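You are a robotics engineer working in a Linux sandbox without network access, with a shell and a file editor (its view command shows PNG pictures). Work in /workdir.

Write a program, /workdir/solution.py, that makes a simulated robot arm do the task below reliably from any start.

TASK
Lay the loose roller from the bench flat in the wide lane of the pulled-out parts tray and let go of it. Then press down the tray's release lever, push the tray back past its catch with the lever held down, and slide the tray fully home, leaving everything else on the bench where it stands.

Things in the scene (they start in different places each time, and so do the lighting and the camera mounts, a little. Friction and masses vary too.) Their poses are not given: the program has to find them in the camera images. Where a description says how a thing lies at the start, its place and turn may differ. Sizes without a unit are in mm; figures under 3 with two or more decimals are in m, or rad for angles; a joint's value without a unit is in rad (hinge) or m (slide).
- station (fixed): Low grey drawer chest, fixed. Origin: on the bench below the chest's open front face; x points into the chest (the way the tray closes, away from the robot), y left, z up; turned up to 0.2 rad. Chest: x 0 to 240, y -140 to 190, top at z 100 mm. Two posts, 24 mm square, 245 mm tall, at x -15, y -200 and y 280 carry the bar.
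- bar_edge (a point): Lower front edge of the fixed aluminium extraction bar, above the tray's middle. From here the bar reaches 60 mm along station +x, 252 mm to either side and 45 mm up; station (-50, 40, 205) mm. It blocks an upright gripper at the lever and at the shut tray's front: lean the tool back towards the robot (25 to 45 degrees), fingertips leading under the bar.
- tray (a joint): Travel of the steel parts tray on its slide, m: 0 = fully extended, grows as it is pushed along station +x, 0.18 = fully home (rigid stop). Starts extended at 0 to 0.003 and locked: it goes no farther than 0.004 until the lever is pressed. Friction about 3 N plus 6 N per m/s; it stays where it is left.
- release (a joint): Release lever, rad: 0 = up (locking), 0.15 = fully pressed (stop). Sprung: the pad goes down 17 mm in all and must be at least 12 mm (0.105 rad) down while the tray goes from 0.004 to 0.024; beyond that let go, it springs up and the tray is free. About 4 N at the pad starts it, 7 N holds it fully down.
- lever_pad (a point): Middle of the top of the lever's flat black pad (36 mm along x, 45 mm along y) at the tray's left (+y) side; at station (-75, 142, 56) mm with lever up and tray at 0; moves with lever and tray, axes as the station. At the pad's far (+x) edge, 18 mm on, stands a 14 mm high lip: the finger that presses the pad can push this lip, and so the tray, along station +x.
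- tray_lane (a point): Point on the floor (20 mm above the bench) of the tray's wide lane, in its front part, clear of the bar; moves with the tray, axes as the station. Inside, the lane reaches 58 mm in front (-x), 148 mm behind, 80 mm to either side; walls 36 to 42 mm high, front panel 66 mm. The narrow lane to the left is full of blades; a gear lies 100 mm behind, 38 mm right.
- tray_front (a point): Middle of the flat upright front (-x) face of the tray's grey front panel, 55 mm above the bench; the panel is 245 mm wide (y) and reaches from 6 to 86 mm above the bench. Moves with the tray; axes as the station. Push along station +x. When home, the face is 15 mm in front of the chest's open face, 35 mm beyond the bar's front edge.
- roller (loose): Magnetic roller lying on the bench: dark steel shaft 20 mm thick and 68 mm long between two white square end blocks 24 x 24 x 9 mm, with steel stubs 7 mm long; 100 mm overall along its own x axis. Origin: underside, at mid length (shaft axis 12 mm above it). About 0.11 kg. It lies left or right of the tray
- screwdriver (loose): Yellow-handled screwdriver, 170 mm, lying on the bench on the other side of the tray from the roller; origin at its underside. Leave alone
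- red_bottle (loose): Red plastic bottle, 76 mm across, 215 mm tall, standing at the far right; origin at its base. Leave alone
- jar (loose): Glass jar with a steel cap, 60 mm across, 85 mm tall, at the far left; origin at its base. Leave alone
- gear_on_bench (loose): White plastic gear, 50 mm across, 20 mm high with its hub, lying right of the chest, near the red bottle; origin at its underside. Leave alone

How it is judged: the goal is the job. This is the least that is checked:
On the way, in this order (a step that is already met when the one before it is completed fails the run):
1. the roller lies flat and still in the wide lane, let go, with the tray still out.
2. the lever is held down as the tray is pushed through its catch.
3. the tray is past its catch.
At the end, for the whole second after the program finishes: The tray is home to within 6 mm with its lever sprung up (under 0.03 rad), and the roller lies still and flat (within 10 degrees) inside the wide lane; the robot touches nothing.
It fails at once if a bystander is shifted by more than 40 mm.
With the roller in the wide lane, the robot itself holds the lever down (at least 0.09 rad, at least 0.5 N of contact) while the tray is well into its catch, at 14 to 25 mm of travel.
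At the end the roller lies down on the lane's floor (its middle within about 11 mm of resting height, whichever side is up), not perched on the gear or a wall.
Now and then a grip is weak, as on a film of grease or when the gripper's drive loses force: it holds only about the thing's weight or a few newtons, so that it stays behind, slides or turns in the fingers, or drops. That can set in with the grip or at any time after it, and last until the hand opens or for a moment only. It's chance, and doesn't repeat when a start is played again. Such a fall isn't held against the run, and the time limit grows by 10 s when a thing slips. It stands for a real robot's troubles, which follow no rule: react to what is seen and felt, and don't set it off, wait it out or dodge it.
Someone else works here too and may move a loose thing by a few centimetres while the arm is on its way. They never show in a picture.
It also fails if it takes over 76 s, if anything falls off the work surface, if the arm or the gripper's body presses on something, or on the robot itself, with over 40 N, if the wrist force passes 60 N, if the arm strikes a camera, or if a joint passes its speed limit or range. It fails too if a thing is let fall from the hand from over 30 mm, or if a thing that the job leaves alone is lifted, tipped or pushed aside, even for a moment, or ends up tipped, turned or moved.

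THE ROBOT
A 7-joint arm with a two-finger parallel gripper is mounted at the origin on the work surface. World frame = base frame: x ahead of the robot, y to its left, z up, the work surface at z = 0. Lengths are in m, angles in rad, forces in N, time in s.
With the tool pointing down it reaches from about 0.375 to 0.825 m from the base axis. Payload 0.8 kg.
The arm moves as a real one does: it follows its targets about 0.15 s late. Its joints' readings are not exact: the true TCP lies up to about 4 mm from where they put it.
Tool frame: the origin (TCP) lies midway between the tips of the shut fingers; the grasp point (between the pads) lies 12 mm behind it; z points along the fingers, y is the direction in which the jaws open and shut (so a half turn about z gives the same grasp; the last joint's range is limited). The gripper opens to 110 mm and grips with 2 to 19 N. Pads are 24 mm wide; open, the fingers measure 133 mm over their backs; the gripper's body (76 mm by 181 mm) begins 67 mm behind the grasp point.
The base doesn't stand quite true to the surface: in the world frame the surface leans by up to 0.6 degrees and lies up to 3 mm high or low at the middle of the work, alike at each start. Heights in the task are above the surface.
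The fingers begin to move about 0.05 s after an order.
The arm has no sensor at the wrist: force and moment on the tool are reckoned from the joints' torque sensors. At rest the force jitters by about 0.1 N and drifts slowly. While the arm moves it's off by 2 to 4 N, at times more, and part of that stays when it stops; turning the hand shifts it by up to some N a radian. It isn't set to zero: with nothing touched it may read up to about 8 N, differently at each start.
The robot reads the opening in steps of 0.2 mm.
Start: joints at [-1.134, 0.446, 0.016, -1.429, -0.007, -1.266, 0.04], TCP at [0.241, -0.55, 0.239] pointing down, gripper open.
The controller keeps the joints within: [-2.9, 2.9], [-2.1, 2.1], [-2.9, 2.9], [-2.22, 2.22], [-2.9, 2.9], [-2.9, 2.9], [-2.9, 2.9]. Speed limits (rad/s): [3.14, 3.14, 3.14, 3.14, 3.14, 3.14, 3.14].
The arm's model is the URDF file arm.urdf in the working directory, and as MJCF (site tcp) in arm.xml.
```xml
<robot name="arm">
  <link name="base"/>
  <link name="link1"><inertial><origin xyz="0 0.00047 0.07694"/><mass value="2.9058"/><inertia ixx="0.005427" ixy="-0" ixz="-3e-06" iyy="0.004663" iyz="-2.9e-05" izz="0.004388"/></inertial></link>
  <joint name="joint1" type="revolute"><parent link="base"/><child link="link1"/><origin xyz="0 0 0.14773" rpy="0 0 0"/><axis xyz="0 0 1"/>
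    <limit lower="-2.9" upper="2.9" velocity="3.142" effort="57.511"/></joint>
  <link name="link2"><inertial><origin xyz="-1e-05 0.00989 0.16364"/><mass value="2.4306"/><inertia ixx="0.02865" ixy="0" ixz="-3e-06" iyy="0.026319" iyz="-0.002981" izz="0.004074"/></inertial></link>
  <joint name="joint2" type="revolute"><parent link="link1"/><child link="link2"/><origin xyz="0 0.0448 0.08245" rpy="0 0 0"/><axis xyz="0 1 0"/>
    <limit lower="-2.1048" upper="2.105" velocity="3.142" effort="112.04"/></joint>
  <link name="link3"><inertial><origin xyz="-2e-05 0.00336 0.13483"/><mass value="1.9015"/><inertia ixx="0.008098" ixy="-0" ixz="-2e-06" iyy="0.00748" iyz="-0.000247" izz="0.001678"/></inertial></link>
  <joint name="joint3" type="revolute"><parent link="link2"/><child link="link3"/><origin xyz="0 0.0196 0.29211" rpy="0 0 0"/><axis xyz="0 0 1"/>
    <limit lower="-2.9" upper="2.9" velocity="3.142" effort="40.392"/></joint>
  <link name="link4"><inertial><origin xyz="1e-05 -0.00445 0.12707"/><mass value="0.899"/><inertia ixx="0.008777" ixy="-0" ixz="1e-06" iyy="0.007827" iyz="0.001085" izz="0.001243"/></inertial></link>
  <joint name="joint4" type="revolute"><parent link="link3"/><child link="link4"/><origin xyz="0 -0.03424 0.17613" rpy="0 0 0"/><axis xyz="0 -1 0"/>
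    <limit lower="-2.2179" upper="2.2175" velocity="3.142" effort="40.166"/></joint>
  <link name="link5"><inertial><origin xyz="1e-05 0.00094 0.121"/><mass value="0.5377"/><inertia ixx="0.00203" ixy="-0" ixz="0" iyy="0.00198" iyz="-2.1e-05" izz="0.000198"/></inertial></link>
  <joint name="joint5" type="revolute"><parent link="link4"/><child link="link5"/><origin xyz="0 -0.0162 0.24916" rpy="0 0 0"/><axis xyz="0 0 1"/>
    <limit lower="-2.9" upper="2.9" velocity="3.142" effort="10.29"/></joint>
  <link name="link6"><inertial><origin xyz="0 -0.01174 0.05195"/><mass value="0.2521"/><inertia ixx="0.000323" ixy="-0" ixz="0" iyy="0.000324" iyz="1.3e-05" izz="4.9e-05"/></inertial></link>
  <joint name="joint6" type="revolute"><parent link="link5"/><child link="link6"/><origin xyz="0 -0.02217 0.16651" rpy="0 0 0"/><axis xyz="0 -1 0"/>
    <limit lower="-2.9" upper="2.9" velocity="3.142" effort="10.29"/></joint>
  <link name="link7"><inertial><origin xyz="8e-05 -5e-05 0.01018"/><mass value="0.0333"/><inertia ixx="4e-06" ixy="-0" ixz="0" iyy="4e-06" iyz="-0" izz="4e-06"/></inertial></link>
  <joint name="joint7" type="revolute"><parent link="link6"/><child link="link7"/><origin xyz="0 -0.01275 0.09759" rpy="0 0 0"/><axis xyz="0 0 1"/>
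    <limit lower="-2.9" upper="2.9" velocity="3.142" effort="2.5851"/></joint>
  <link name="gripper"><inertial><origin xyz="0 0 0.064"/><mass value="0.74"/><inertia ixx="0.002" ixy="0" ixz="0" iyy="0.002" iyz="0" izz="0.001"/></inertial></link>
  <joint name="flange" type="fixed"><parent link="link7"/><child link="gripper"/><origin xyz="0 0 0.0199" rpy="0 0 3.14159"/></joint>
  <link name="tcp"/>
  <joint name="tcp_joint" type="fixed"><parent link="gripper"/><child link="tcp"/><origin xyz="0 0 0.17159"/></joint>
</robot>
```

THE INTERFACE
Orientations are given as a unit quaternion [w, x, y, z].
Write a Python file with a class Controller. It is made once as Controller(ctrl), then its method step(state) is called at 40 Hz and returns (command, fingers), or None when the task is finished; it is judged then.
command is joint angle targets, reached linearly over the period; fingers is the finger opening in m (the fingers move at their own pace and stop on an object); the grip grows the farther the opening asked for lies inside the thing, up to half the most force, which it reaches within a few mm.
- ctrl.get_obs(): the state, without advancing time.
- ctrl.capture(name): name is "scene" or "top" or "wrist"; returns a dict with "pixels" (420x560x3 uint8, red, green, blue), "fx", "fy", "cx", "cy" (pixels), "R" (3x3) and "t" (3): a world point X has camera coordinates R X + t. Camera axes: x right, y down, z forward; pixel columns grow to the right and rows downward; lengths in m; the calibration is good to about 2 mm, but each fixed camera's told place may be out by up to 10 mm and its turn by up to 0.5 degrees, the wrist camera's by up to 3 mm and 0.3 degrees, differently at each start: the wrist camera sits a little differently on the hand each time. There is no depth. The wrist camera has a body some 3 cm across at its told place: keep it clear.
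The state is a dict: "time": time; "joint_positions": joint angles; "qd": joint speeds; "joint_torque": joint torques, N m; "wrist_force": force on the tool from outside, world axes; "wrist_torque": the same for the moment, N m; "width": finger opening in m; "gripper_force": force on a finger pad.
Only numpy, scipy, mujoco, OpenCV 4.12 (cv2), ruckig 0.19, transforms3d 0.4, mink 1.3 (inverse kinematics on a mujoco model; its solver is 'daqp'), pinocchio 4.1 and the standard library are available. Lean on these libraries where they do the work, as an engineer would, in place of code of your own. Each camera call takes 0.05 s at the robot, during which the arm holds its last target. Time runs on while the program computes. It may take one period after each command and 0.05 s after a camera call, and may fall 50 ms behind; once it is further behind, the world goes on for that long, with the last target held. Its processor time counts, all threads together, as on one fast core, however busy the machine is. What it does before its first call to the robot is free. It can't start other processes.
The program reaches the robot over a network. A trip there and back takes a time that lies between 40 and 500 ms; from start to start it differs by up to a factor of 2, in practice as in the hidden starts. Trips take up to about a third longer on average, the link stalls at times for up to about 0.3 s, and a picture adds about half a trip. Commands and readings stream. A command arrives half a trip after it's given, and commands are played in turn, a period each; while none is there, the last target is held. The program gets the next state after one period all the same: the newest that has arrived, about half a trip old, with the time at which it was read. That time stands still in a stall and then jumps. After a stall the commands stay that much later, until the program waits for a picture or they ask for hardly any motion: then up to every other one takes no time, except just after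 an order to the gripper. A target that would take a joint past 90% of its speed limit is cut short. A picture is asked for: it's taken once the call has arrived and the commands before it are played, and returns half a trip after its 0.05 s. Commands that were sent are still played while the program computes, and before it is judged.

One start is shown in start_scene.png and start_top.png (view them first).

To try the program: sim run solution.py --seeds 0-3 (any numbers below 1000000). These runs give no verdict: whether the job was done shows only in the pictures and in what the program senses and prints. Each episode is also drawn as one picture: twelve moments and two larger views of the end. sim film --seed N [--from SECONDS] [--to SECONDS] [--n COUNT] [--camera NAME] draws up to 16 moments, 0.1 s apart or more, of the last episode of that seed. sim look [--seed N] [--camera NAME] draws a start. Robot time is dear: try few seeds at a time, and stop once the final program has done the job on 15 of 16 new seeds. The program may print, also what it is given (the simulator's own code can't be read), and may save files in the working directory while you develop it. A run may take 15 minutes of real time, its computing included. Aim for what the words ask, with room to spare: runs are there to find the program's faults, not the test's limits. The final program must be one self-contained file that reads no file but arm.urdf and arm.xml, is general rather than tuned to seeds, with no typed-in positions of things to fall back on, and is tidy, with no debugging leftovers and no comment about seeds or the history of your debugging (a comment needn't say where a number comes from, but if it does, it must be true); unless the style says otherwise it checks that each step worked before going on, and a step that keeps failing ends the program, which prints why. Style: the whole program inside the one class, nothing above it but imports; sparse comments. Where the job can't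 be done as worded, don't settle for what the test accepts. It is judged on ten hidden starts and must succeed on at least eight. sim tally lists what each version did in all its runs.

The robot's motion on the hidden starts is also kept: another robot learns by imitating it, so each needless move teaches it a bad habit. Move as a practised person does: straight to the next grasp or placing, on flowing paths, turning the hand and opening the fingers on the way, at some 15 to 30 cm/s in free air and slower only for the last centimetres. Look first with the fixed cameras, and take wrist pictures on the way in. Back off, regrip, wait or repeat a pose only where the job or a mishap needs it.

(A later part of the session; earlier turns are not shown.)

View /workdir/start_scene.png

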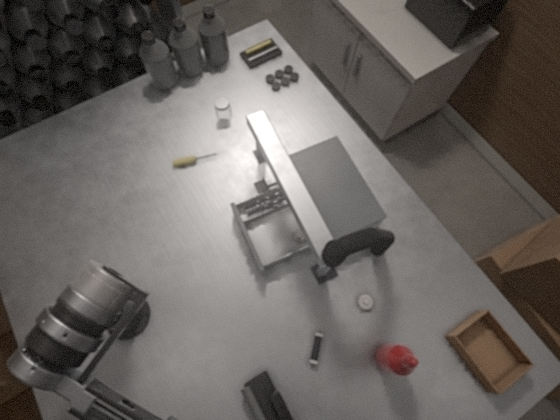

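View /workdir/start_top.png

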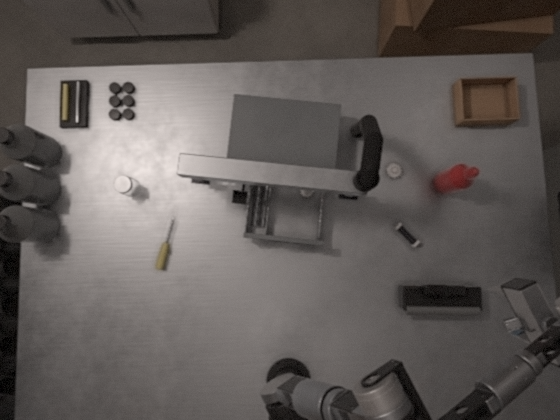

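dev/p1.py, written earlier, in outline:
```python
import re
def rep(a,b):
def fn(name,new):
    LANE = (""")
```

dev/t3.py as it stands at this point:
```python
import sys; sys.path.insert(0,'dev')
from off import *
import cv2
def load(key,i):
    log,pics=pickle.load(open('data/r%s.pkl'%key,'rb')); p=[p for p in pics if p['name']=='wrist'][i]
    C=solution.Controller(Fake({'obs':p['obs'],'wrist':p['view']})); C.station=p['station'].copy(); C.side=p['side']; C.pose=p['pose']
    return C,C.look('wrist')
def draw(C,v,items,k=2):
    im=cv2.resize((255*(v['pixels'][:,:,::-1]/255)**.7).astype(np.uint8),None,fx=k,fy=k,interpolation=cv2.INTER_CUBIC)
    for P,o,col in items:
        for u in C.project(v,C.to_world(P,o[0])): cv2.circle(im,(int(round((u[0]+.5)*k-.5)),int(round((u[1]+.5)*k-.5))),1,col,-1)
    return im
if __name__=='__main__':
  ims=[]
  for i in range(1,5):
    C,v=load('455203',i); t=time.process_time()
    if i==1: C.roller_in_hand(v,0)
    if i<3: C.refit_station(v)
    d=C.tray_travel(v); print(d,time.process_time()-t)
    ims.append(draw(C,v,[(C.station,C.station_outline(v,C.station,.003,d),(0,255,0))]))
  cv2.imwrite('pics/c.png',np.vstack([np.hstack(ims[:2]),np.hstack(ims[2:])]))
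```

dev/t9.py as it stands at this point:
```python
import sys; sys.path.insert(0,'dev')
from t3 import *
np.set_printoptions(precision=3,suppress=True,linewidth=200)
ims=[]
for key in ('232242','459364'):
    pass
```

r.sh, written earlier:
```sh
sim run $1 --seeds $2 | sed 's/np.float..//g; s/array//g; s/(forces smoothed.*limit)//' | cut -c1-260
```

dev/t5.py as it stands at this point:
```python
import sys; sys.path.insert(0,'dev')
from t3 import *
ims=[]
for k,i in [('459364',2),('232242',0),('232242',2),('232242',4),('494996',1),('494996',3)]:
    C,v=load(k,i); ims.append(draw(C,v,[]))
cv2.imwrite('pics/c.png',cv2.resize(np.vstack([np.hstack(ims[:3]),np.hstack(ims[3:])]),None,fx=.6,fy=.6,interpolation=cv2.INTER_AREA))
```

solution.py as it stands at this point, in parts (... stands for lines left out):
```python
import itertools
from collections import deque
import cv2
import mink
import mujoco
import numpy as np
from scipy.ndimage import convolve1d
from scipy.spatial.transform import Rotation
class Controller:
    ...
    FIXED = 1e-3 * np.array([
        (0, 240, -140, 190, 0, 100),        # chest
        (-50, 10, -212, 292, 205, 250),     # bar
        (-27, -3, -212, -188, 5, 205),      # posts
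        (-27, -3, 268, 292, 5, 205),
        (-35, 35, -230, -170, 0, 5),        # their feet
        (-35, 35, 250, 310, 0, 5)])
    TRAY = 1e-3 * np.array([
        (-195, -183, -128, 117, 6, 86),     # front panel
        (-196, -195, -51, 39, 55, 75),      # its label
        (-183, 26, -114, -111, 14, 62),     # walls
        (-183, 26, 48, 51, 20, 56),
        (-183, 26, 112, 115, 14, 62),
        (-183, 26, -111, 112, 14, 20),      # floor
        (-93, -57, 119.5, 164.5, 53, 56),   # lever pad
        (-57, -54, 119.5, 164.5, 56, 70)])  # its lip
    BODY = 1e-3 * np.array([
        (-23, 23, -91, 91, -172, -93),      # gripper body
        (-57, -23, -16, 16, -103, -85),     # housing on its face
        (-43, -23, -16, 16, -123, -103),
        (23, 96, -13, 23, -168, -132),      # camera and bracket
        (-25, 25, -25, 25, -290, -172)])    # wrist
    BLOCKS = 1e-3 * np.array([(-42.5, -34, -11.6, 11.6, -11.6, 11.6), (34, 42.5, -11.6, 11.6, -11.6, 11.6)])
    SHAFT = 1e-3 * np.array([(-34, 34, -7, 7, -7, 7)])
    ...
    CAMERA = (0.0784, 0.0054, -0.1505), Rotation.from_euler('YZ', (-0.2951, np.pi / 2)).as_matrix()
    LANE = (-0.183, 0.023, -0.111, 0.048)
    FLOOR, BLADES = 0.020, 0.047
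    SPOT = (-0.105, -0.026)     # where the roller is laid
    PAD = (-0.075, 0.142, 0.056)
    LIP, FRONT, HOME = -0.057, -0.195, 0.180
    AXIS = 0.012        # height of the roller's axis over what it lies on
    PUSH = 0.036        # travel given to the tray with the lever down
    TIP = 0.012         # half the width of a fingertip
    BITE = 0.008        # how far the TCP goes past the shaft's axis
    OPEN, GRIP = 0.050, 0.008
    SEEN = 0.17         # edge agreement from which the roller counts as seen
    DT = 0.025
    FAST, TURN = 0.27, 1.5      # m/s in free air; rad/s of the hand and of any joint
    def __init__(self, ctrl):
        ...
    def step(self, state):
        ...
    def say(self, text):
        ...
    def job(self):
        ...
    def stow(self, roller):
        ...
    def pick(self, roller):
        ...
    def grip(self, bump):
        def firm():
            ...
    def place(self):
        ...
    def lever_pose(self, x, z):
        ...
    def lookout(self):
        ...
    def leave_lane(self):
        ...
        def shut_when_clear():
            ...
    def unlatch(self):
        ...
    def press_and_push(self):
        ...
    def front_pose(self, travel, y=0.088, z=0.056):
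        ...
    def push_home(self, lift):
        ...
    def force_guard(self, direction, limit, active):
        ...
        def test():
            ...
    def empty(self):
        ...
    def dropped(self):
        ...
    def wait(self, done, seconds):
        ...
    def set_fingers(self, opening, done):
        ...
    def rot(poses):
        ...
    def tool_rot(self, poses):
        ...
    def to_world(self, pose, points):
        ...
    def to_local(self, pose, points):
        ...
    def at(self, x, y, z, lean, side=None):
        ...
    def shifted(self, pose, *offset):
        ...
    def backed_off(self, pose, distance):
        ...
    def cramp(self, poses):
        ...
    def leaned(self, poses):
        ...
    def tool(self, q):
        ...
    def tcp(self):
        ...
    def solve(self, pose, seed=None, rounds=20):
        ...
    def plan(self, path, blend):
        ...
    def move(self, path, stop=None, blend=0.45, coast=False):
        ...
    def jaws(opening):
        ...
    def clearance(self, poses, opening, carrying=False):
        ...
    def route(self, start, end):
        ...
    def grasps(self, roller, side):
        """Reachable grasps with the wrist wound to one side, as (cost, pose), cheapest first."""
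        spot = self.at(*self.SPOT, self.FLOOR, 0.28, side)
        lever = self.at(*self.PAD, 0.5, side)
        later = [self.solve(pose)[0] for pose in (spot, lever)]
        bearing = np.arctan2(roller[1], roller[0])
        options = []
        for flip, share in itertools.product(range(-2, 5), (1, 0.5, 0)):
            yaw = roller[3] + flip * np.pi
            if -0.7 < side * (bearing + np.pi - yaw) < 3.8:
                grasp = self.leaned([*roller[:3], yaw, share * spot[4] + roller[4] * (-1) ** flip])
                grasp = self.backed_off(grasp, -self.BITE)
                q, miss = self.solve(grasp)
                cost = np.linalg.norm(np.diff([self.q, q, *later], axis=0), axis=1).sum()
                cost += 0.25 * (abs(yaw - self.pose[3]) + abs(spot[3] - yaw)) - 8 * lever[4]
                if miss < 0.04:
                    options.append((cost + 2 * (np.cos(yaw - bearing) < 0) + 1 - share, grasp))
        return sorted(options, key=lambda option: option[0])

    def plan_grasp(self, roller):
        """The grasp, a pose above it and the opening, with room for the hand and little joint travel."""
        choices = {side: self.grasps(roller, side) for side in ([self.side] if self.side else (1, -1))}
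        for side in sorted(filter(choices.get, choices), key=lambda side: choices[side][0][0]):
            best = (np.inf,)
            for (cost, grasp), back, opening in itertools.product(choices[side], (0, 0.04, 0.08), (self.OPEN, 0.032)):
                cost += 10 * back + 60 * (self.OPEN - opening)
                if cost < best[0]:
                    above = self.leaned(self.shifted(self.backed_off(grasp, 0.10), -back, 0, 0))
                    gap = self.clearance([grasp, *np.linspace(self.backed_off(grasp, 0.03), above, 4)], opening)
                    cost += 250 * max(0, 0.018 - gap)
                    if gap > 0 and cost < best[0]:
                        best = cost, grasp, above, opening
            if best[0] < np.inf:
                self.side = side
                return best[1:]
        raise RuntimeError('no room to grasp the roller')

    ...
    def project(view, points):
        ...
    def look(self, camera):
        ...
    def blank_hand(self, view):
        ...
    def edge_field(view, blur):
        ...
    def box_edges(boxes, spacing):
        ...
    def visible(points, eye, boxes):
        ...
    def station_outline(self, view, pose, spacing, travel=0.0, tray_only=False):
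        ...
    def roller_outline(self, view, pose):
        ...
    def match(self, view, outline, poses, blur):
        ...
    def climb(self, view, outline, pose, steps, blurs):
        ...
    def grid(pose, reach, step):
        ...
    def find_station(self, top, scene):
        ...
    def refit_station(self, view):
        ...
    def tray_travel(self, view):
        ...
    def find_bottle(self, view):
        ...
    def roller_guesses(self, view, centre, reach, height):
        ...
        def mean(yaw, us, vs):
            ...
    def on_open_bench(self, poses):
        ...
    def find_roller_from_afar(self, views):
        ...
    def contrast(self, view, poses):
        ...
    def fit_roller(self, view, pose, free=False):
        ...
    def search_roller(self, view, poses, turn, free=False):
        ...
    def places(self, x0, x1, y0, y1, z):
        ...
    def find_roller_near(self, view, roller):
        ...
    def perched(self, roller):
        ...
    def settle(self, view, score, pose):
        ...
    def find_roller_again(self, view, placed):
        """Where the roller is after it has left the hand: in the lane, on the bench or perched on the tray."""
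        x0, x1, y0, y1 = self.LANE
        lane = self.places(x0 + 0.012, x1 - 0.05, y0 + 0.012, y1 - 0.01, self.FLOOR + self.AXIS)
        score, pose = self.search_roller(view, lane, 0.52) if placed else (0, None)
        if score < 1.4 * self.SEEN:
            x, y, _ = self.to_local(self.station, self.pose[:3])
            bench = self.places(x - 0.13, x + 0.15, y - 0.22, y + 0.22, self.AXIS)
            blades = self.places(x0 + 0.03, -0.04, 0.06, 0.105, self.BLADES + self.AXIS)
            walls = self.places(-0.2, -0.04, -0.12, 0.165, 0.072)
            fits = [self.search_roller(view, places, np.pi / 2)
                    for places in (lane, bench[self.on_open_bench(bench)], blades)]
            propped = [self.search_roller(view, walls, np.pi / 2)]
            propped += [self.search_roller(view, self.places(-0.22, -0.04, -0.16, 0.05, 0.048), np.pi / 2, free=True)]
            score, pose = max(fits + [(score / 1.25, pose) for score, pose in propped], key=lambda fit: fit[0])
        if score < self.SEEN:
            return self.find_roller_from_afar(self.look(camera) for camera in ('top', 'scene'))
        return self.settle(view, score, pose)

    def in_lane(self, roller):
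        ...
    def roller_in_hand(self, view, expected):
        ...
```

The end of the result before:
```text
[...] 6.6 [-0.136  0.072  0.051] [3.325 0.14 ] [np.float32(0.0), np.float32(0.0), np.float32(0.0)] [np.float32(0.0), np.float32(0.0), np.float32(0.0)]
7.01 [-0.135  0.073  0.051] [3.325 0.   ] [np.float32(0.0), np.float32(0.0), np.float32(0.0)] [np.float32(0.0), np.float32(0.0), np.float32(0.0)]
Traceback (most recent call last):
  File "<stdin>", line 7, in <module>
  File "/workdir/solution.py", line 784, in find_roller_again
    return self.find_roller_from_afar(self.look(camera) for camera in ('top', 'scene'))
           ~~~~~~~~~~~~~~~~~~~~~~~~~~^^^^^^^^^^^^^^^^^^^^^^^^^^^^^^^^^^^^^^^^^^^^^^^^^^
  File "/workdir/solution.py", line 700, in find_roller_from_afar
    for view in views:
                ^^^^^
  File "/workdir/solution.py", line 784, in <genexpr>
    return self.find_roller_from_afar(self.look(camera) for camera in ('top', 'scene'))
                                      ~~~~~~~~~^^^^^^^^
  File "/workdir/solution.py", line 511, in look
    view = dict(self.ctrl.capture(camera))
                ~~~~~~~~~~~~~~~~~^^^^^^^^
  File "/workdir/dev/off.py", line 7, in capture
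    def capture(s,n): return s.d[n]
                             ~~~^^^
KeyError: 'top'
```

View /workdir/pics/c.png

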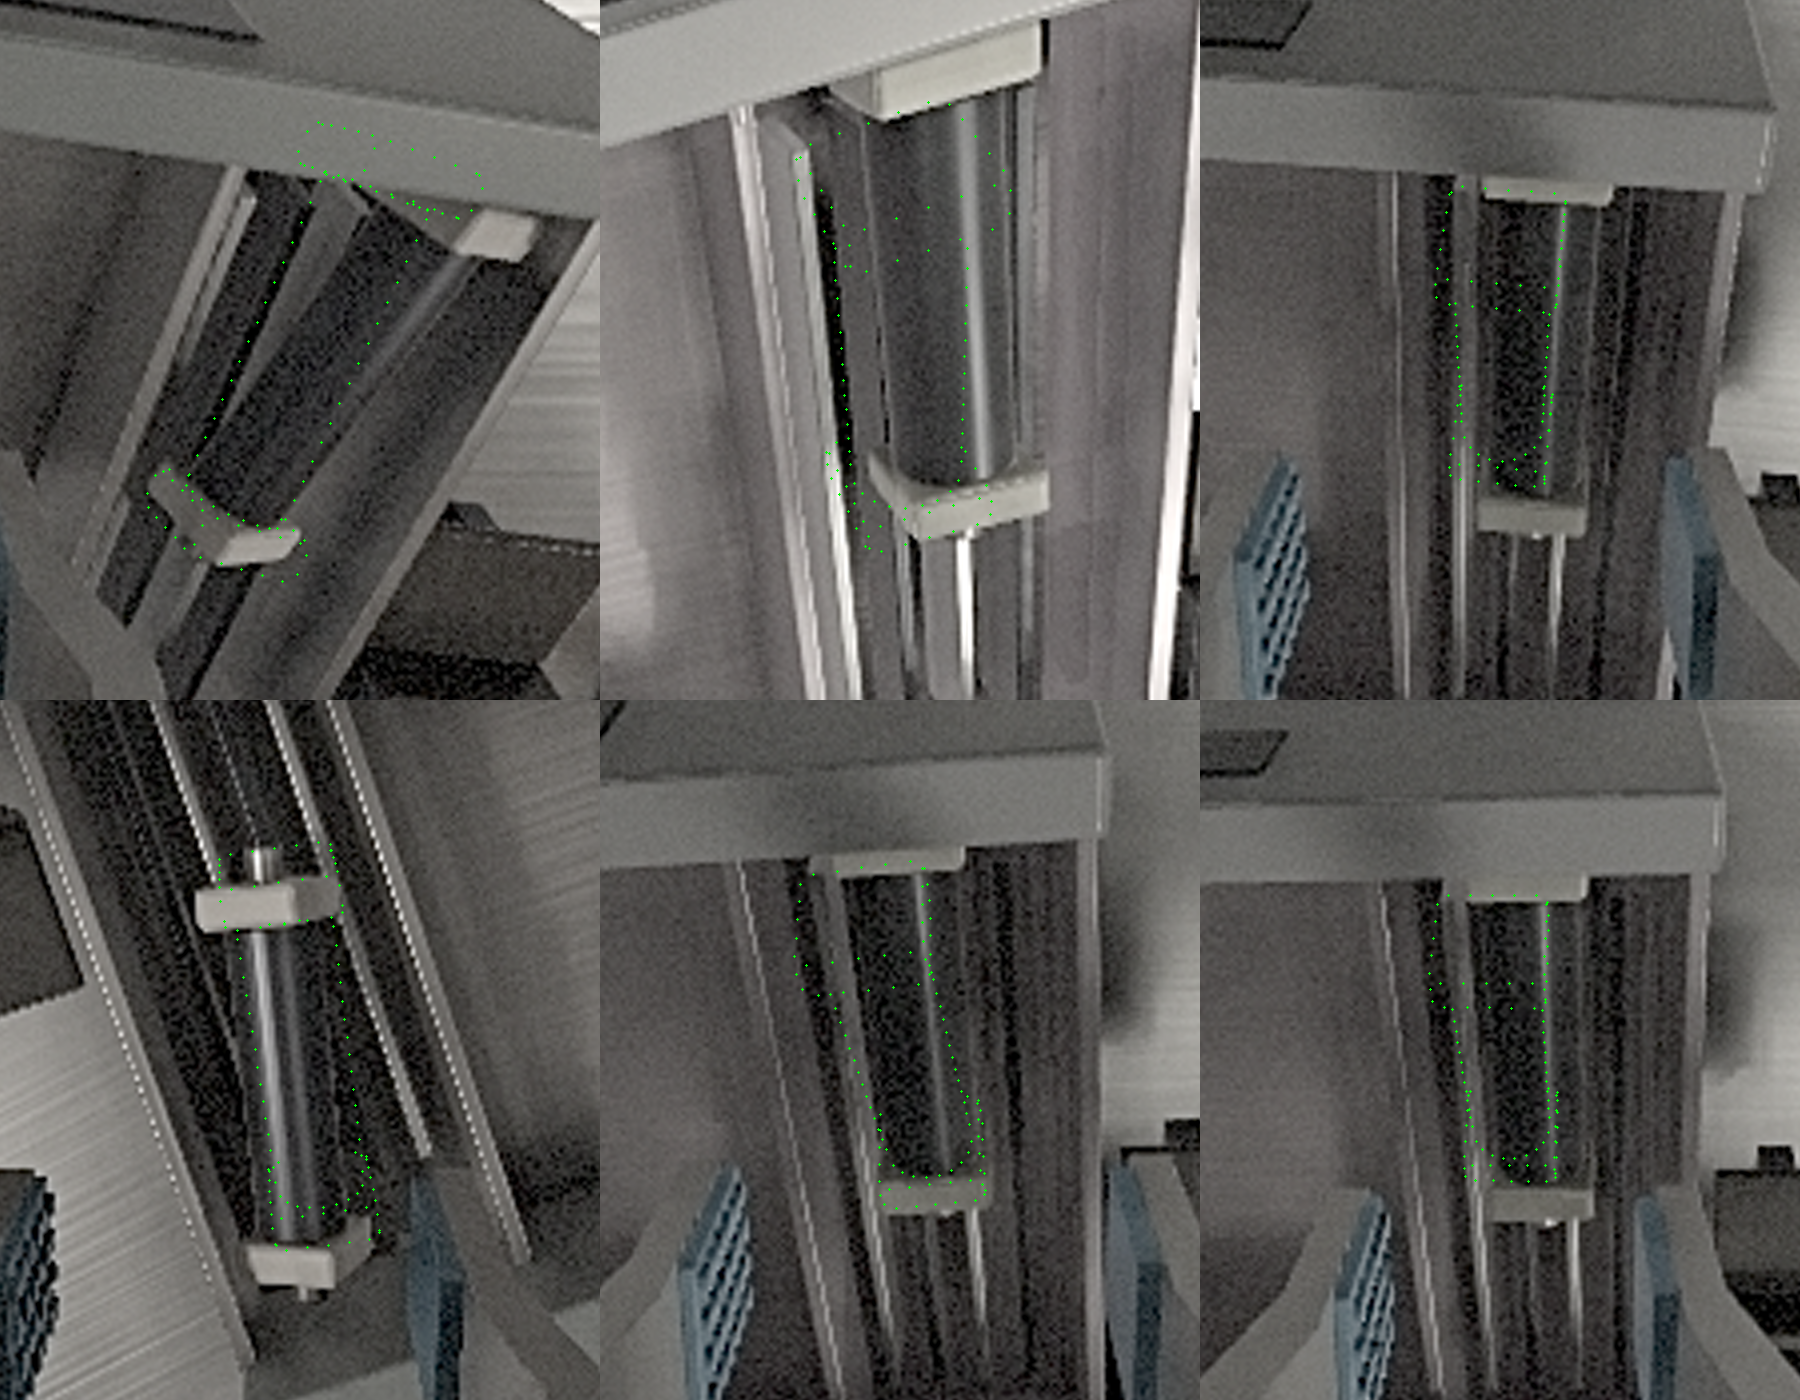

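```bash
cd /workdir && cp solution.py dev/bak_a.py && python - <<'E'
import sys; sys.path.insert(0,'dev')
import p1
p1.rep("""            for (cost, grasp), back, opening in itertools.product(choices[side], (0, 0.04, 0.08), (self.OPEN, 0.032)):
                cost += 10 * back + 60 * (self.OPEN - opening)
                if cost < best[0]:
""","""            for shallow, (cost, grasp), back, opening in itertools.product(
                    (0, 0.005), choices[side], (0, 0.04, 0.08), (self.OPEN, 0.032)):
                cost += 1000 * shallow + 10 * back + 60 * (self.OPEN - opening)
                if cost < best[0]:
                    grasp = self.backed_off(grasp, shallow)
""")
p1.rep("""            propped = [self.search_roller(view, walls, np.pi / 2)]
""","""            propped = [self.search_roller(view, walls + (0, 0, 0, 0, tilt), np.pi / 2, free=tilt != 0)
                       for tilt in (0, -0.4, 0.4)]
""")
open('solution.py','w').write(p1.s)
E
cat > dev/t9.py <<'E'
import sys; sys.path.insert(0,'dev')
from t3 import *
np.set_printoptions(precision=3,suppress=True,linewidth=200)
ims=[]
for key in ('232242','459364'):
    C,v=load(key,1); C.q=np.array(C.state['joint_positions']); C.refit_station(v); C.SEEN=.1; t=time.process_time()
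    r=C.find_roller_again(v,False); print(key,C.to_local(C.station,r[:3]),r[3]-C.station[3],r[4],C.fit_roller(v,r)[0],C.side,time.process_time()-t)
    ims.append(draw(C,v,[(r,C.roller_outline(v,r),(0,255,0))]))
    if key=='232242':
        C,v=load(key,2); C.q=np.array(C.state['joint_positions']); r=C.find_roller_near(v,r); print(C.to_local(C.station,r[:3]),r[3]-C.station[3],r[4])
    for c,g in C.grasps(r,C.side): print(round(c,2),C.to_local(C.station,g[:3]),g[3:],[round(float(C.clearance(g,o)),4) for o in (.05,.032,.026)],[round(float(C.clearance(C.backed_off(g,.005),o)),4) for o in (.05,.032,.026)])
    try: g,a,o=C.plan_grasp(r); print('plan',C.to_local(C.station,g[:3]),g[3:],o)
    except Exception as e: print(e)
cv2.imwrite('pics/c.png',np.hstack(ims))
E
python dev/t9.py
```

View /workdir/pics/c.png

```text
232242 [-0.136  0.069  0.059] 0.14420367320510216 0.0 0.2852148924945691 -1 0.819132525
[-0.135  0.073  0.059] 0.14920367320510078 0.0
-1.0 [-0.134  0.073  0.051] [6.467 0.14 ] [0.0, 0.0, 0.0] [0.0009, 0.0, 0.0]
-0.44 [-0.135  0.073  0.051] [6.467 0.   ] [0.0, 0.0, 0.0] [0.0, 0.0, 0.0]
6.21 [-0.138  0.072  0.051] [3.325 0.28 ] [0.0, 0.0, 0.0] [0.0, 0.0, 0.0]
6.6 [-0.136  0.072  0.051] [3.325 0.14 ] [0.0, 0.0, 0.0] [0.0, 0.0, 0.0]
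7.01 [-0.135  0.073  0.051] [3.325 0.   ] [0.0, 0.0, 0.0] [0.0, 0.0, 0.0]
plan [-0.135  0.073  0.056] [6.467 0.14 ] 0.05
459364 [-0.146  0.09   0.068] -0.3857963267948914 -0.6 0.3662894495895931 1 0.836232512
5.2 [-0.152  0.093  0.063] [2.592 0.88 ] [0.0, 0.0, 0.0] [0.0, 0.0, 0.0]
5.5 [-0.151  0.093  0.062] [2.592 0.74 ] [0.0, 0.0, 0.0] [0.0, 0.0, 0.0]
5.81 [-0.15   0.092  0.061] [2.592 0.6  ] [0.0, 0.0, 0.0] [0.0, 0.0, 0.0]
no room to grasp the roller
```

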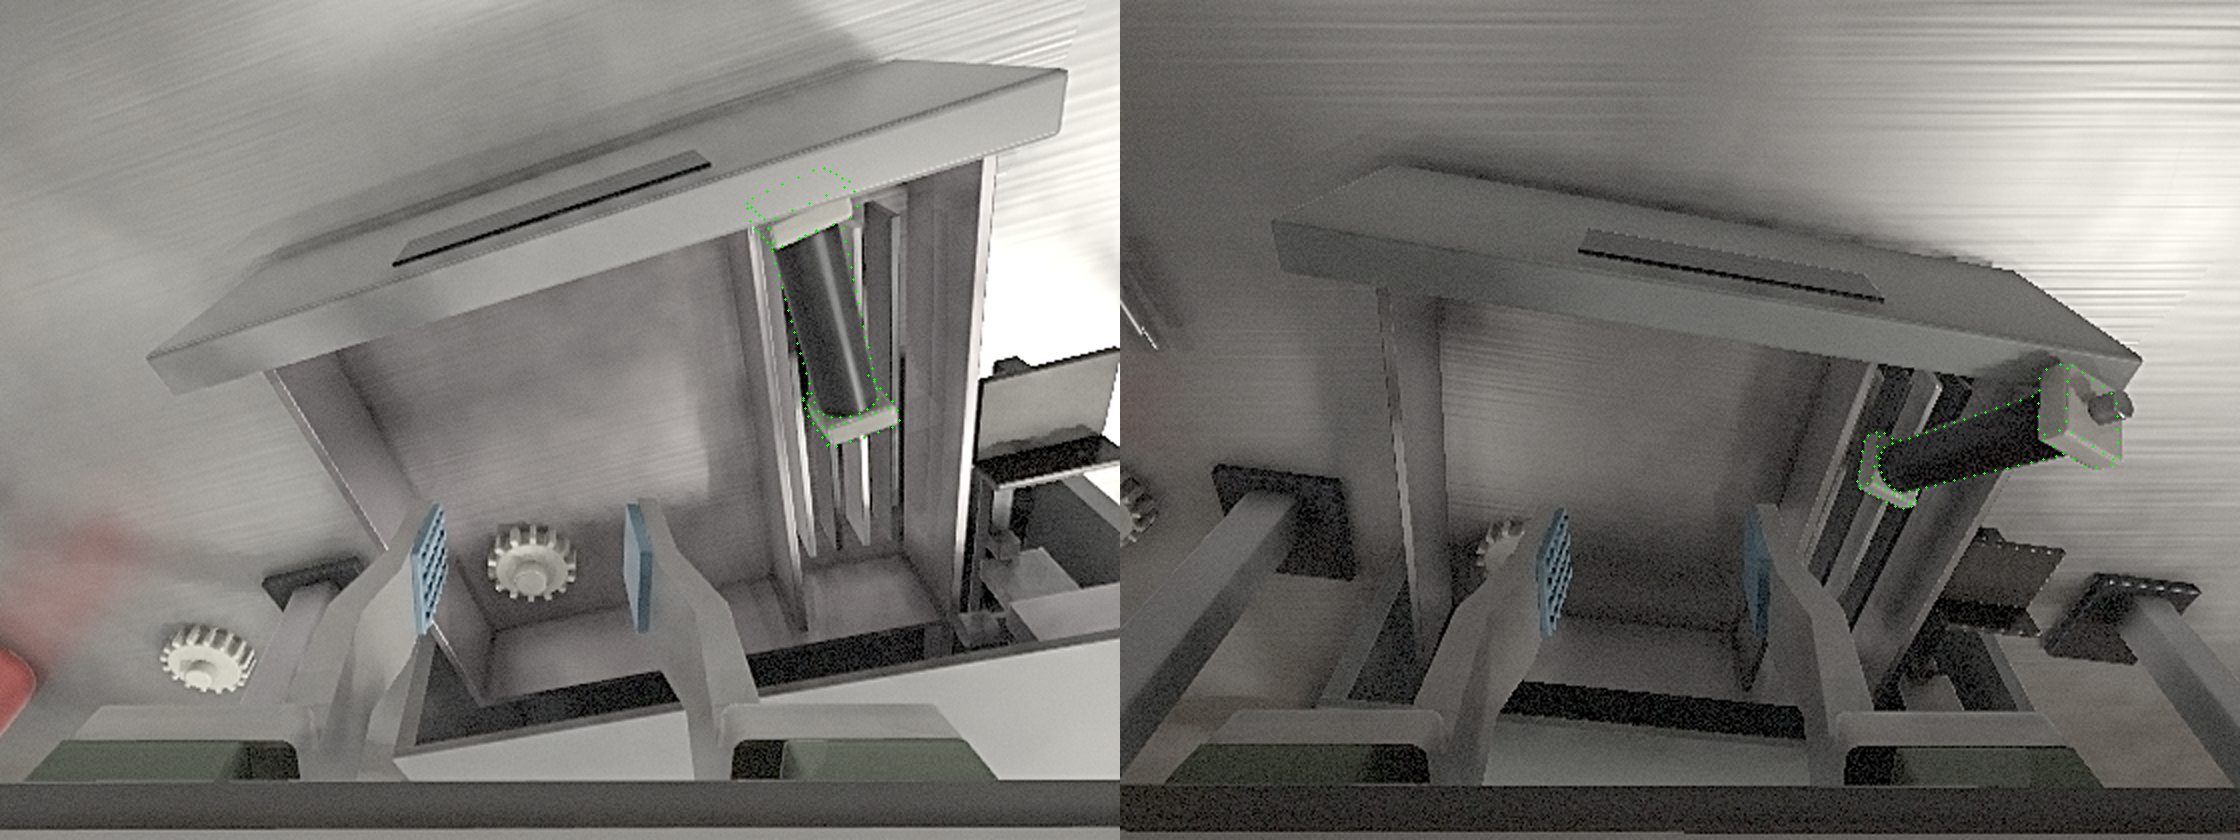

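```bash
cd /workdir && python - <<'E'
import sys; sys.path.insert(0,'dev')
import p1
p1.rep("for flip, share in itertools.product(range(-2, 5), (1, 0.5, 0)):","for flip, share, tilt in itertools.product(range(-2, 5), (1, 0.5, 0), {0, roller[4]}):")
p1.rep("share * spot[4] + roller[4] * (-1) ** flip])","share * spot[4] + tilt * (-1) ** flip])")
p1.rep("""                    options.append((cost + 2 * (np.cos(yaw - bearing) < 0) + 1 - share, grasp))""","""                    cost += 2 * (np.cos(yaw - bearing) < 0) + 1 - share + 3 * abs(roller[4] - tilt)
                    options.append((cost, grasp))""")
open('solution.py','w').write(p1.s)
E
python dev/t9.py; timeout 900 python dev/mc.py 40 | grep -v '^[0-9]*  {'
```

```text
232242 [-0.136  0.069  0.059] 0.14420367320510216 0.0 0.2852148924945691 -1 0.7776469290000001
[-0.135  0.073  0.059] 0.14920367320510078 0.0
-1.0 [-0.134  0.073  0.051] [6.467 0.14 ] [0.0, 0.0, 0.0] [0.0009, 0.0, 0.0]
-0.44 [-0.135  0.073  0.051] [6.467 0.   ] [0.0, 0.0, 0.0] [0.0, 0.0, 0.0]
6.21 [-0.138  0.072  0.051] [3.325 0.28 ] [0.0, 0.0, 0.0] [0.0, 0.0, 0.0]
6.6 [-0.136  0.072  0.051] [3.325 0.14 ] [0.0, 0.0, 0.0] [0.0, 0.0, 0.0]
7.01 [-0.135  0.073  0.051] [3.325 0.   ] [0.0, 0.0, 0.0] [0.0, 0.0, 0.0]
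plan [-0.135  0.073  0.056] [6.467 0.14 ] 0.05
459364 [-0.146  0.09   0.068] -0.3857963267948914 -0.6 0.3662894495895931 1 0.8033901190000001
5.2 [-0.152  0.093  0.063] [2.592 0.88 ] [0.0, 0.0, 0.0] [0.0, 0.0, 0.0]
5.5 [-0.151  0.093  0.062] [2.592 0.74 ] [0.0, 0.0, 0.0] [0.0, 0.0, 0.0]
5.81 [-0.15   0.092  0.061] [2.592 0.6  ] [0.0, 0.0, 0.0] [0.0, 0.0, 0.0]
6.17 [-0.148  0.091  0.06 ] [2.592 0.28 ] [0.0, 0.0, 0.0] [0.0, 0.0, 0.0]
6.48 [-0.147  0.091  0.06 ] [2.592 0.14 ] [0.0, 0.0, 0.0] [0.0, 0.0, 0.0]
6.79 [-0.146  0.09   0.06 ] [2.592 0.   ] [0.0, 0.0, 0.0] [0.0024, 0.0024, 0.0024]
plan [-0.146  0.09   0.065] [2.592 0.   ] 0.05
34 no room to grasp the roller {'gap': 0.026, 'T': 1.675, 'v': 1.286, 'acc': 5.785, 'err': 0.0, 'trav': 2.649, 'q3': 0.165, 'side': 1.0, 'oe': 0.004} accT 0.175 at 1.6 [-0.046 -0.47   0.1  ] 0.28 S [ 0.59   0.077 -0.103] R [-0.03 -0.45] 0.8
gap [0.008 0.008 0.012 0.013 0.026]
T [ 1.675 14.33  15.212 16.978 17.425]
v [1.033 1.06  1.5   1.5   1.5  ]
acc [ 5.56   5.92   6.726  9.949 10.73 ]
err [0.    0.001 0.001 0.003 0.004]
trav [ 2.649 14.643 18.738 22.944 24.702]
q3 [0.165 0.304 0.521 0.913 1.018]
side [-1. -1.  1.  1.  1.]
oe [0.004 0.011 0.016 0.03  0.047]
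```

```bash
cd /workdir && bash dev/r.sh dev/drop2.py 2-3
```

```text
seed 2: ran (30.48 s, 1.21 s of it while the program computed)
  peaks : {'wrist_N': 20.07, 'joint_speed': 0.44}; upsets: ['roller was moved 19 mm at 4.0 s']
  printed:
    FAULT at [-0.174  0.174  0.117]
      9.1 s  the roller slipped out
     22.2 s  the roller lies in the lane
     24.7 s  the tray is past its catch
     29.1 s  the tray is home, seen at 180 mm
    log 459364 slow steps [0.21, 0.88, 0.1, 0.06, 0.05]
seed 3: ran (24.08 s, 5.11 s of it while the program computed)
  peaks : {'wrist_N': 1.71, 'joint_speed': 0.47}; upsets: ['roller was moved 25 mm at 3.6 s']
  printed:
    FAULT at [-0.121  0.17   0.109]
      9.2 s  the roller slipped out
     12.9 s  the roller is not where it was
     16.6 s  the roller is not where it was
     19.1 s  the roller is not where it was
     21.4 s  the roller is not where it was
    Giving up: could not get the roller into the lane
    log 232242 slow steps [0.2, 0.86, 1.02, 1.12, 1.21, 1.19]
seed 2 drawn, picture: /workdir/pics/film_39_2.png
seed 3 drawn, picture: /workdir/pics/film_39_3.png
2 run
```

```bash
cd /workdir && cat > dev/t9.py <<'E'
import sys; sys.path.insert(0,'dev')
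from t3 import *
np.set_printoptions(precision=3,suppress=True,linewidth=200)
ims=[]
key='232242'
for i in range(1,7):
    C,v=load(key,i); C.q=np.array(C.state['joint_positions']); C.SEEN=.0
    if i%2: C.refit_station(v); r=C.find_roller_again(v,False)
    else: r=C.find_roller_near(v,r)
    print(i,C.to_local(C.station,r[:3]),r[3]-C.station[3],r[4],C.fit_roller(v,r)[0],C.contrast(v,r[None]))
    ims.append(draw(C,v,[(r,C.roller_outline(v,r),(0,255,0))],1))
cv2.imwrite('pics/c.png',np.vstack([np.hstack(ims[:3]),np.hstack(ims[3:])]))
E
python dev/t9.py
```

View /workdir/pics/c.png

```text
Traceback (most recent call last):
  File "/workdir/dev/t9.py", line 8, in <module>
    if i%2: C.refit_station(v); r=C.find_roller_again(v,False)
                                  ~~~~~~~~~~~~~~~~~~~^^^^^^^^^
  File "/workdir/solution.py", line 789, in find_roller_again
    return self.settle(view, score, pose)
           ~~~~~~~~~~~^^^^^^^^^^^^^^^^^^^
  File "/workdir/solution.py", line 767, in settle
    free_score, free = self.fit_roller(view, pose, free=True)
                       ~~~~~~~~~~~~~~~^^^^^^^^^^^^^^^^^^^^^^^
  File "/workdir/solution.py", line 727, in fit_roller
    ray = view['eye'] - pose[:3]
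                        ~~~~^^^^
TypeError: 'NoneType' object is not subscriptable
```

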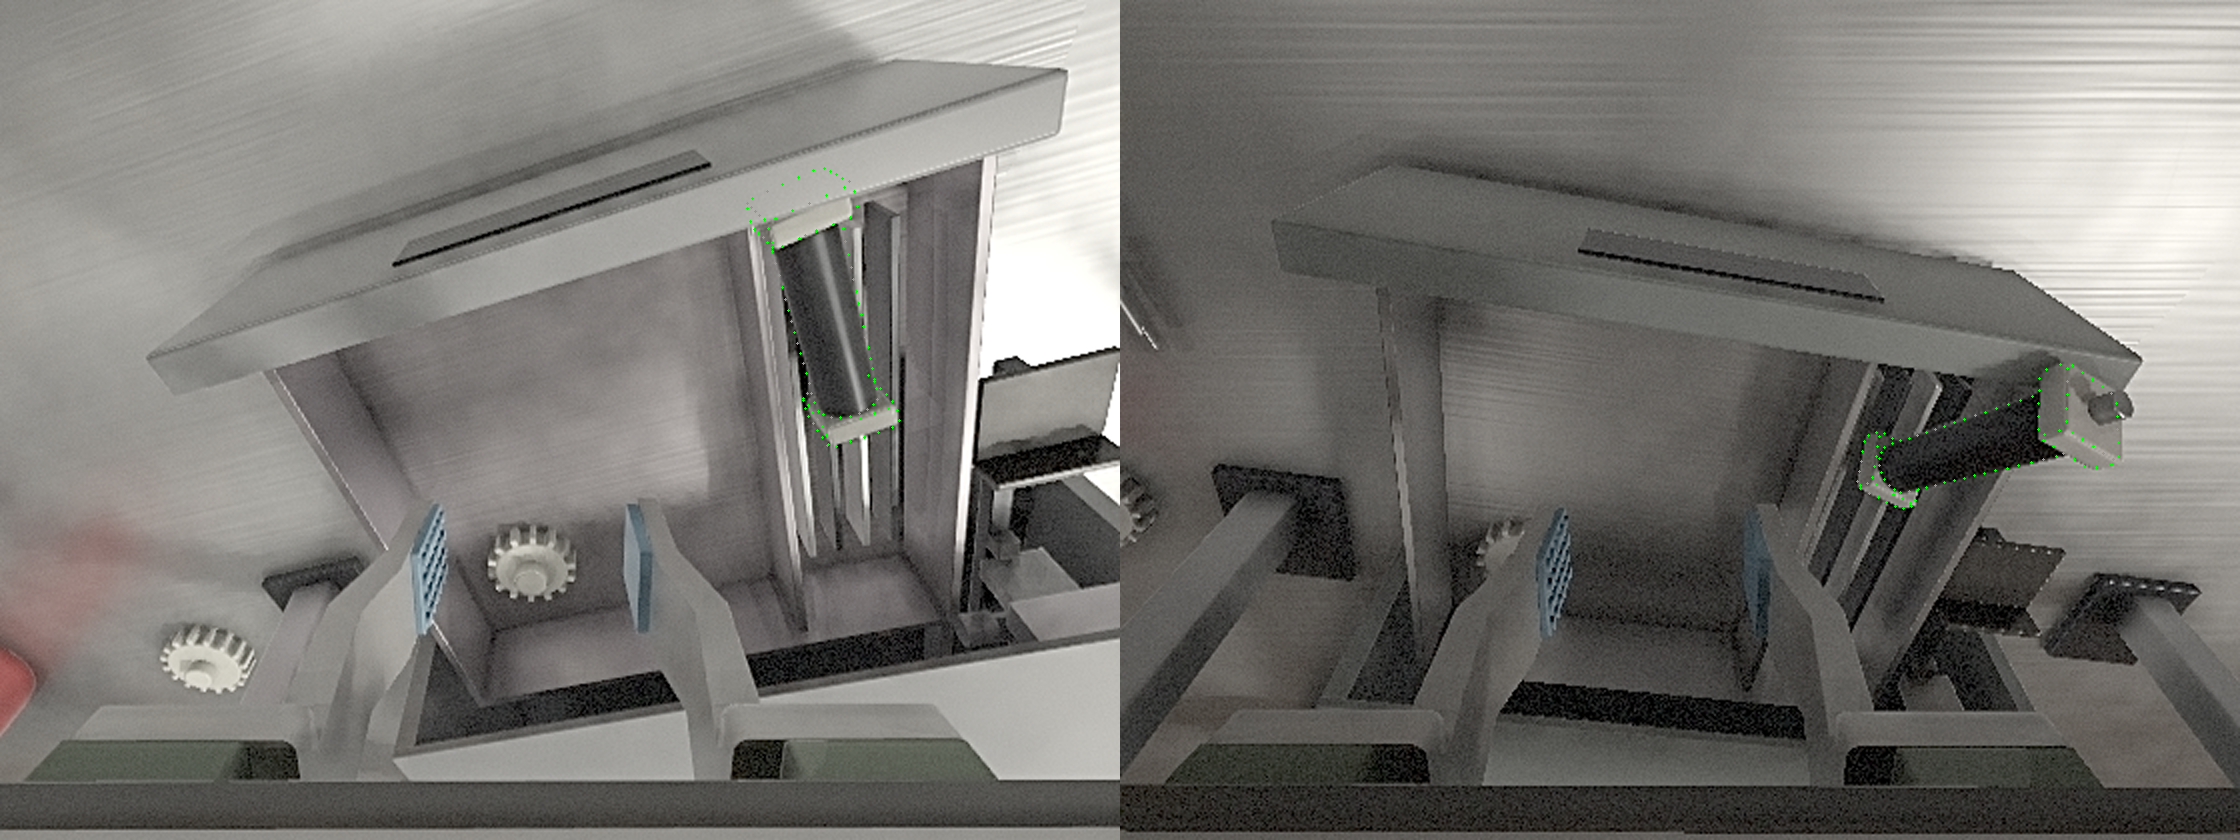

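```bash
cd /workdir && sed -i 's/C.SEEN=.0/C.SEEN=.001/' dev/t9.py && python dev/t9.py
```

View /workdir/pics/c.png

```text
1 [-0.135  0.062  0.059] 0.03170367320510216 0.0 0.13687712432594473 [1.]
2 [-0.14   0.084  0.059] -0.07329632679489684 0.0 0.09142148072989481 [1.]
3 [-0.072  0.014  0.047] -1.3607963267948961 0.2 0.10784617564601089 [0.963]
Traceback (most recent call last):
  File "/workdir/dev/t9.py", line 10, in <module>
    print(i,C.to_local(C.station,r[:3]),r[3]-C.station[3],r[4],C.fit_roller(v,r)[0],C.contrast(v,r[None]))
                                 ~^^^^
TypeError: 'NoneType' object is not subscriptable
```

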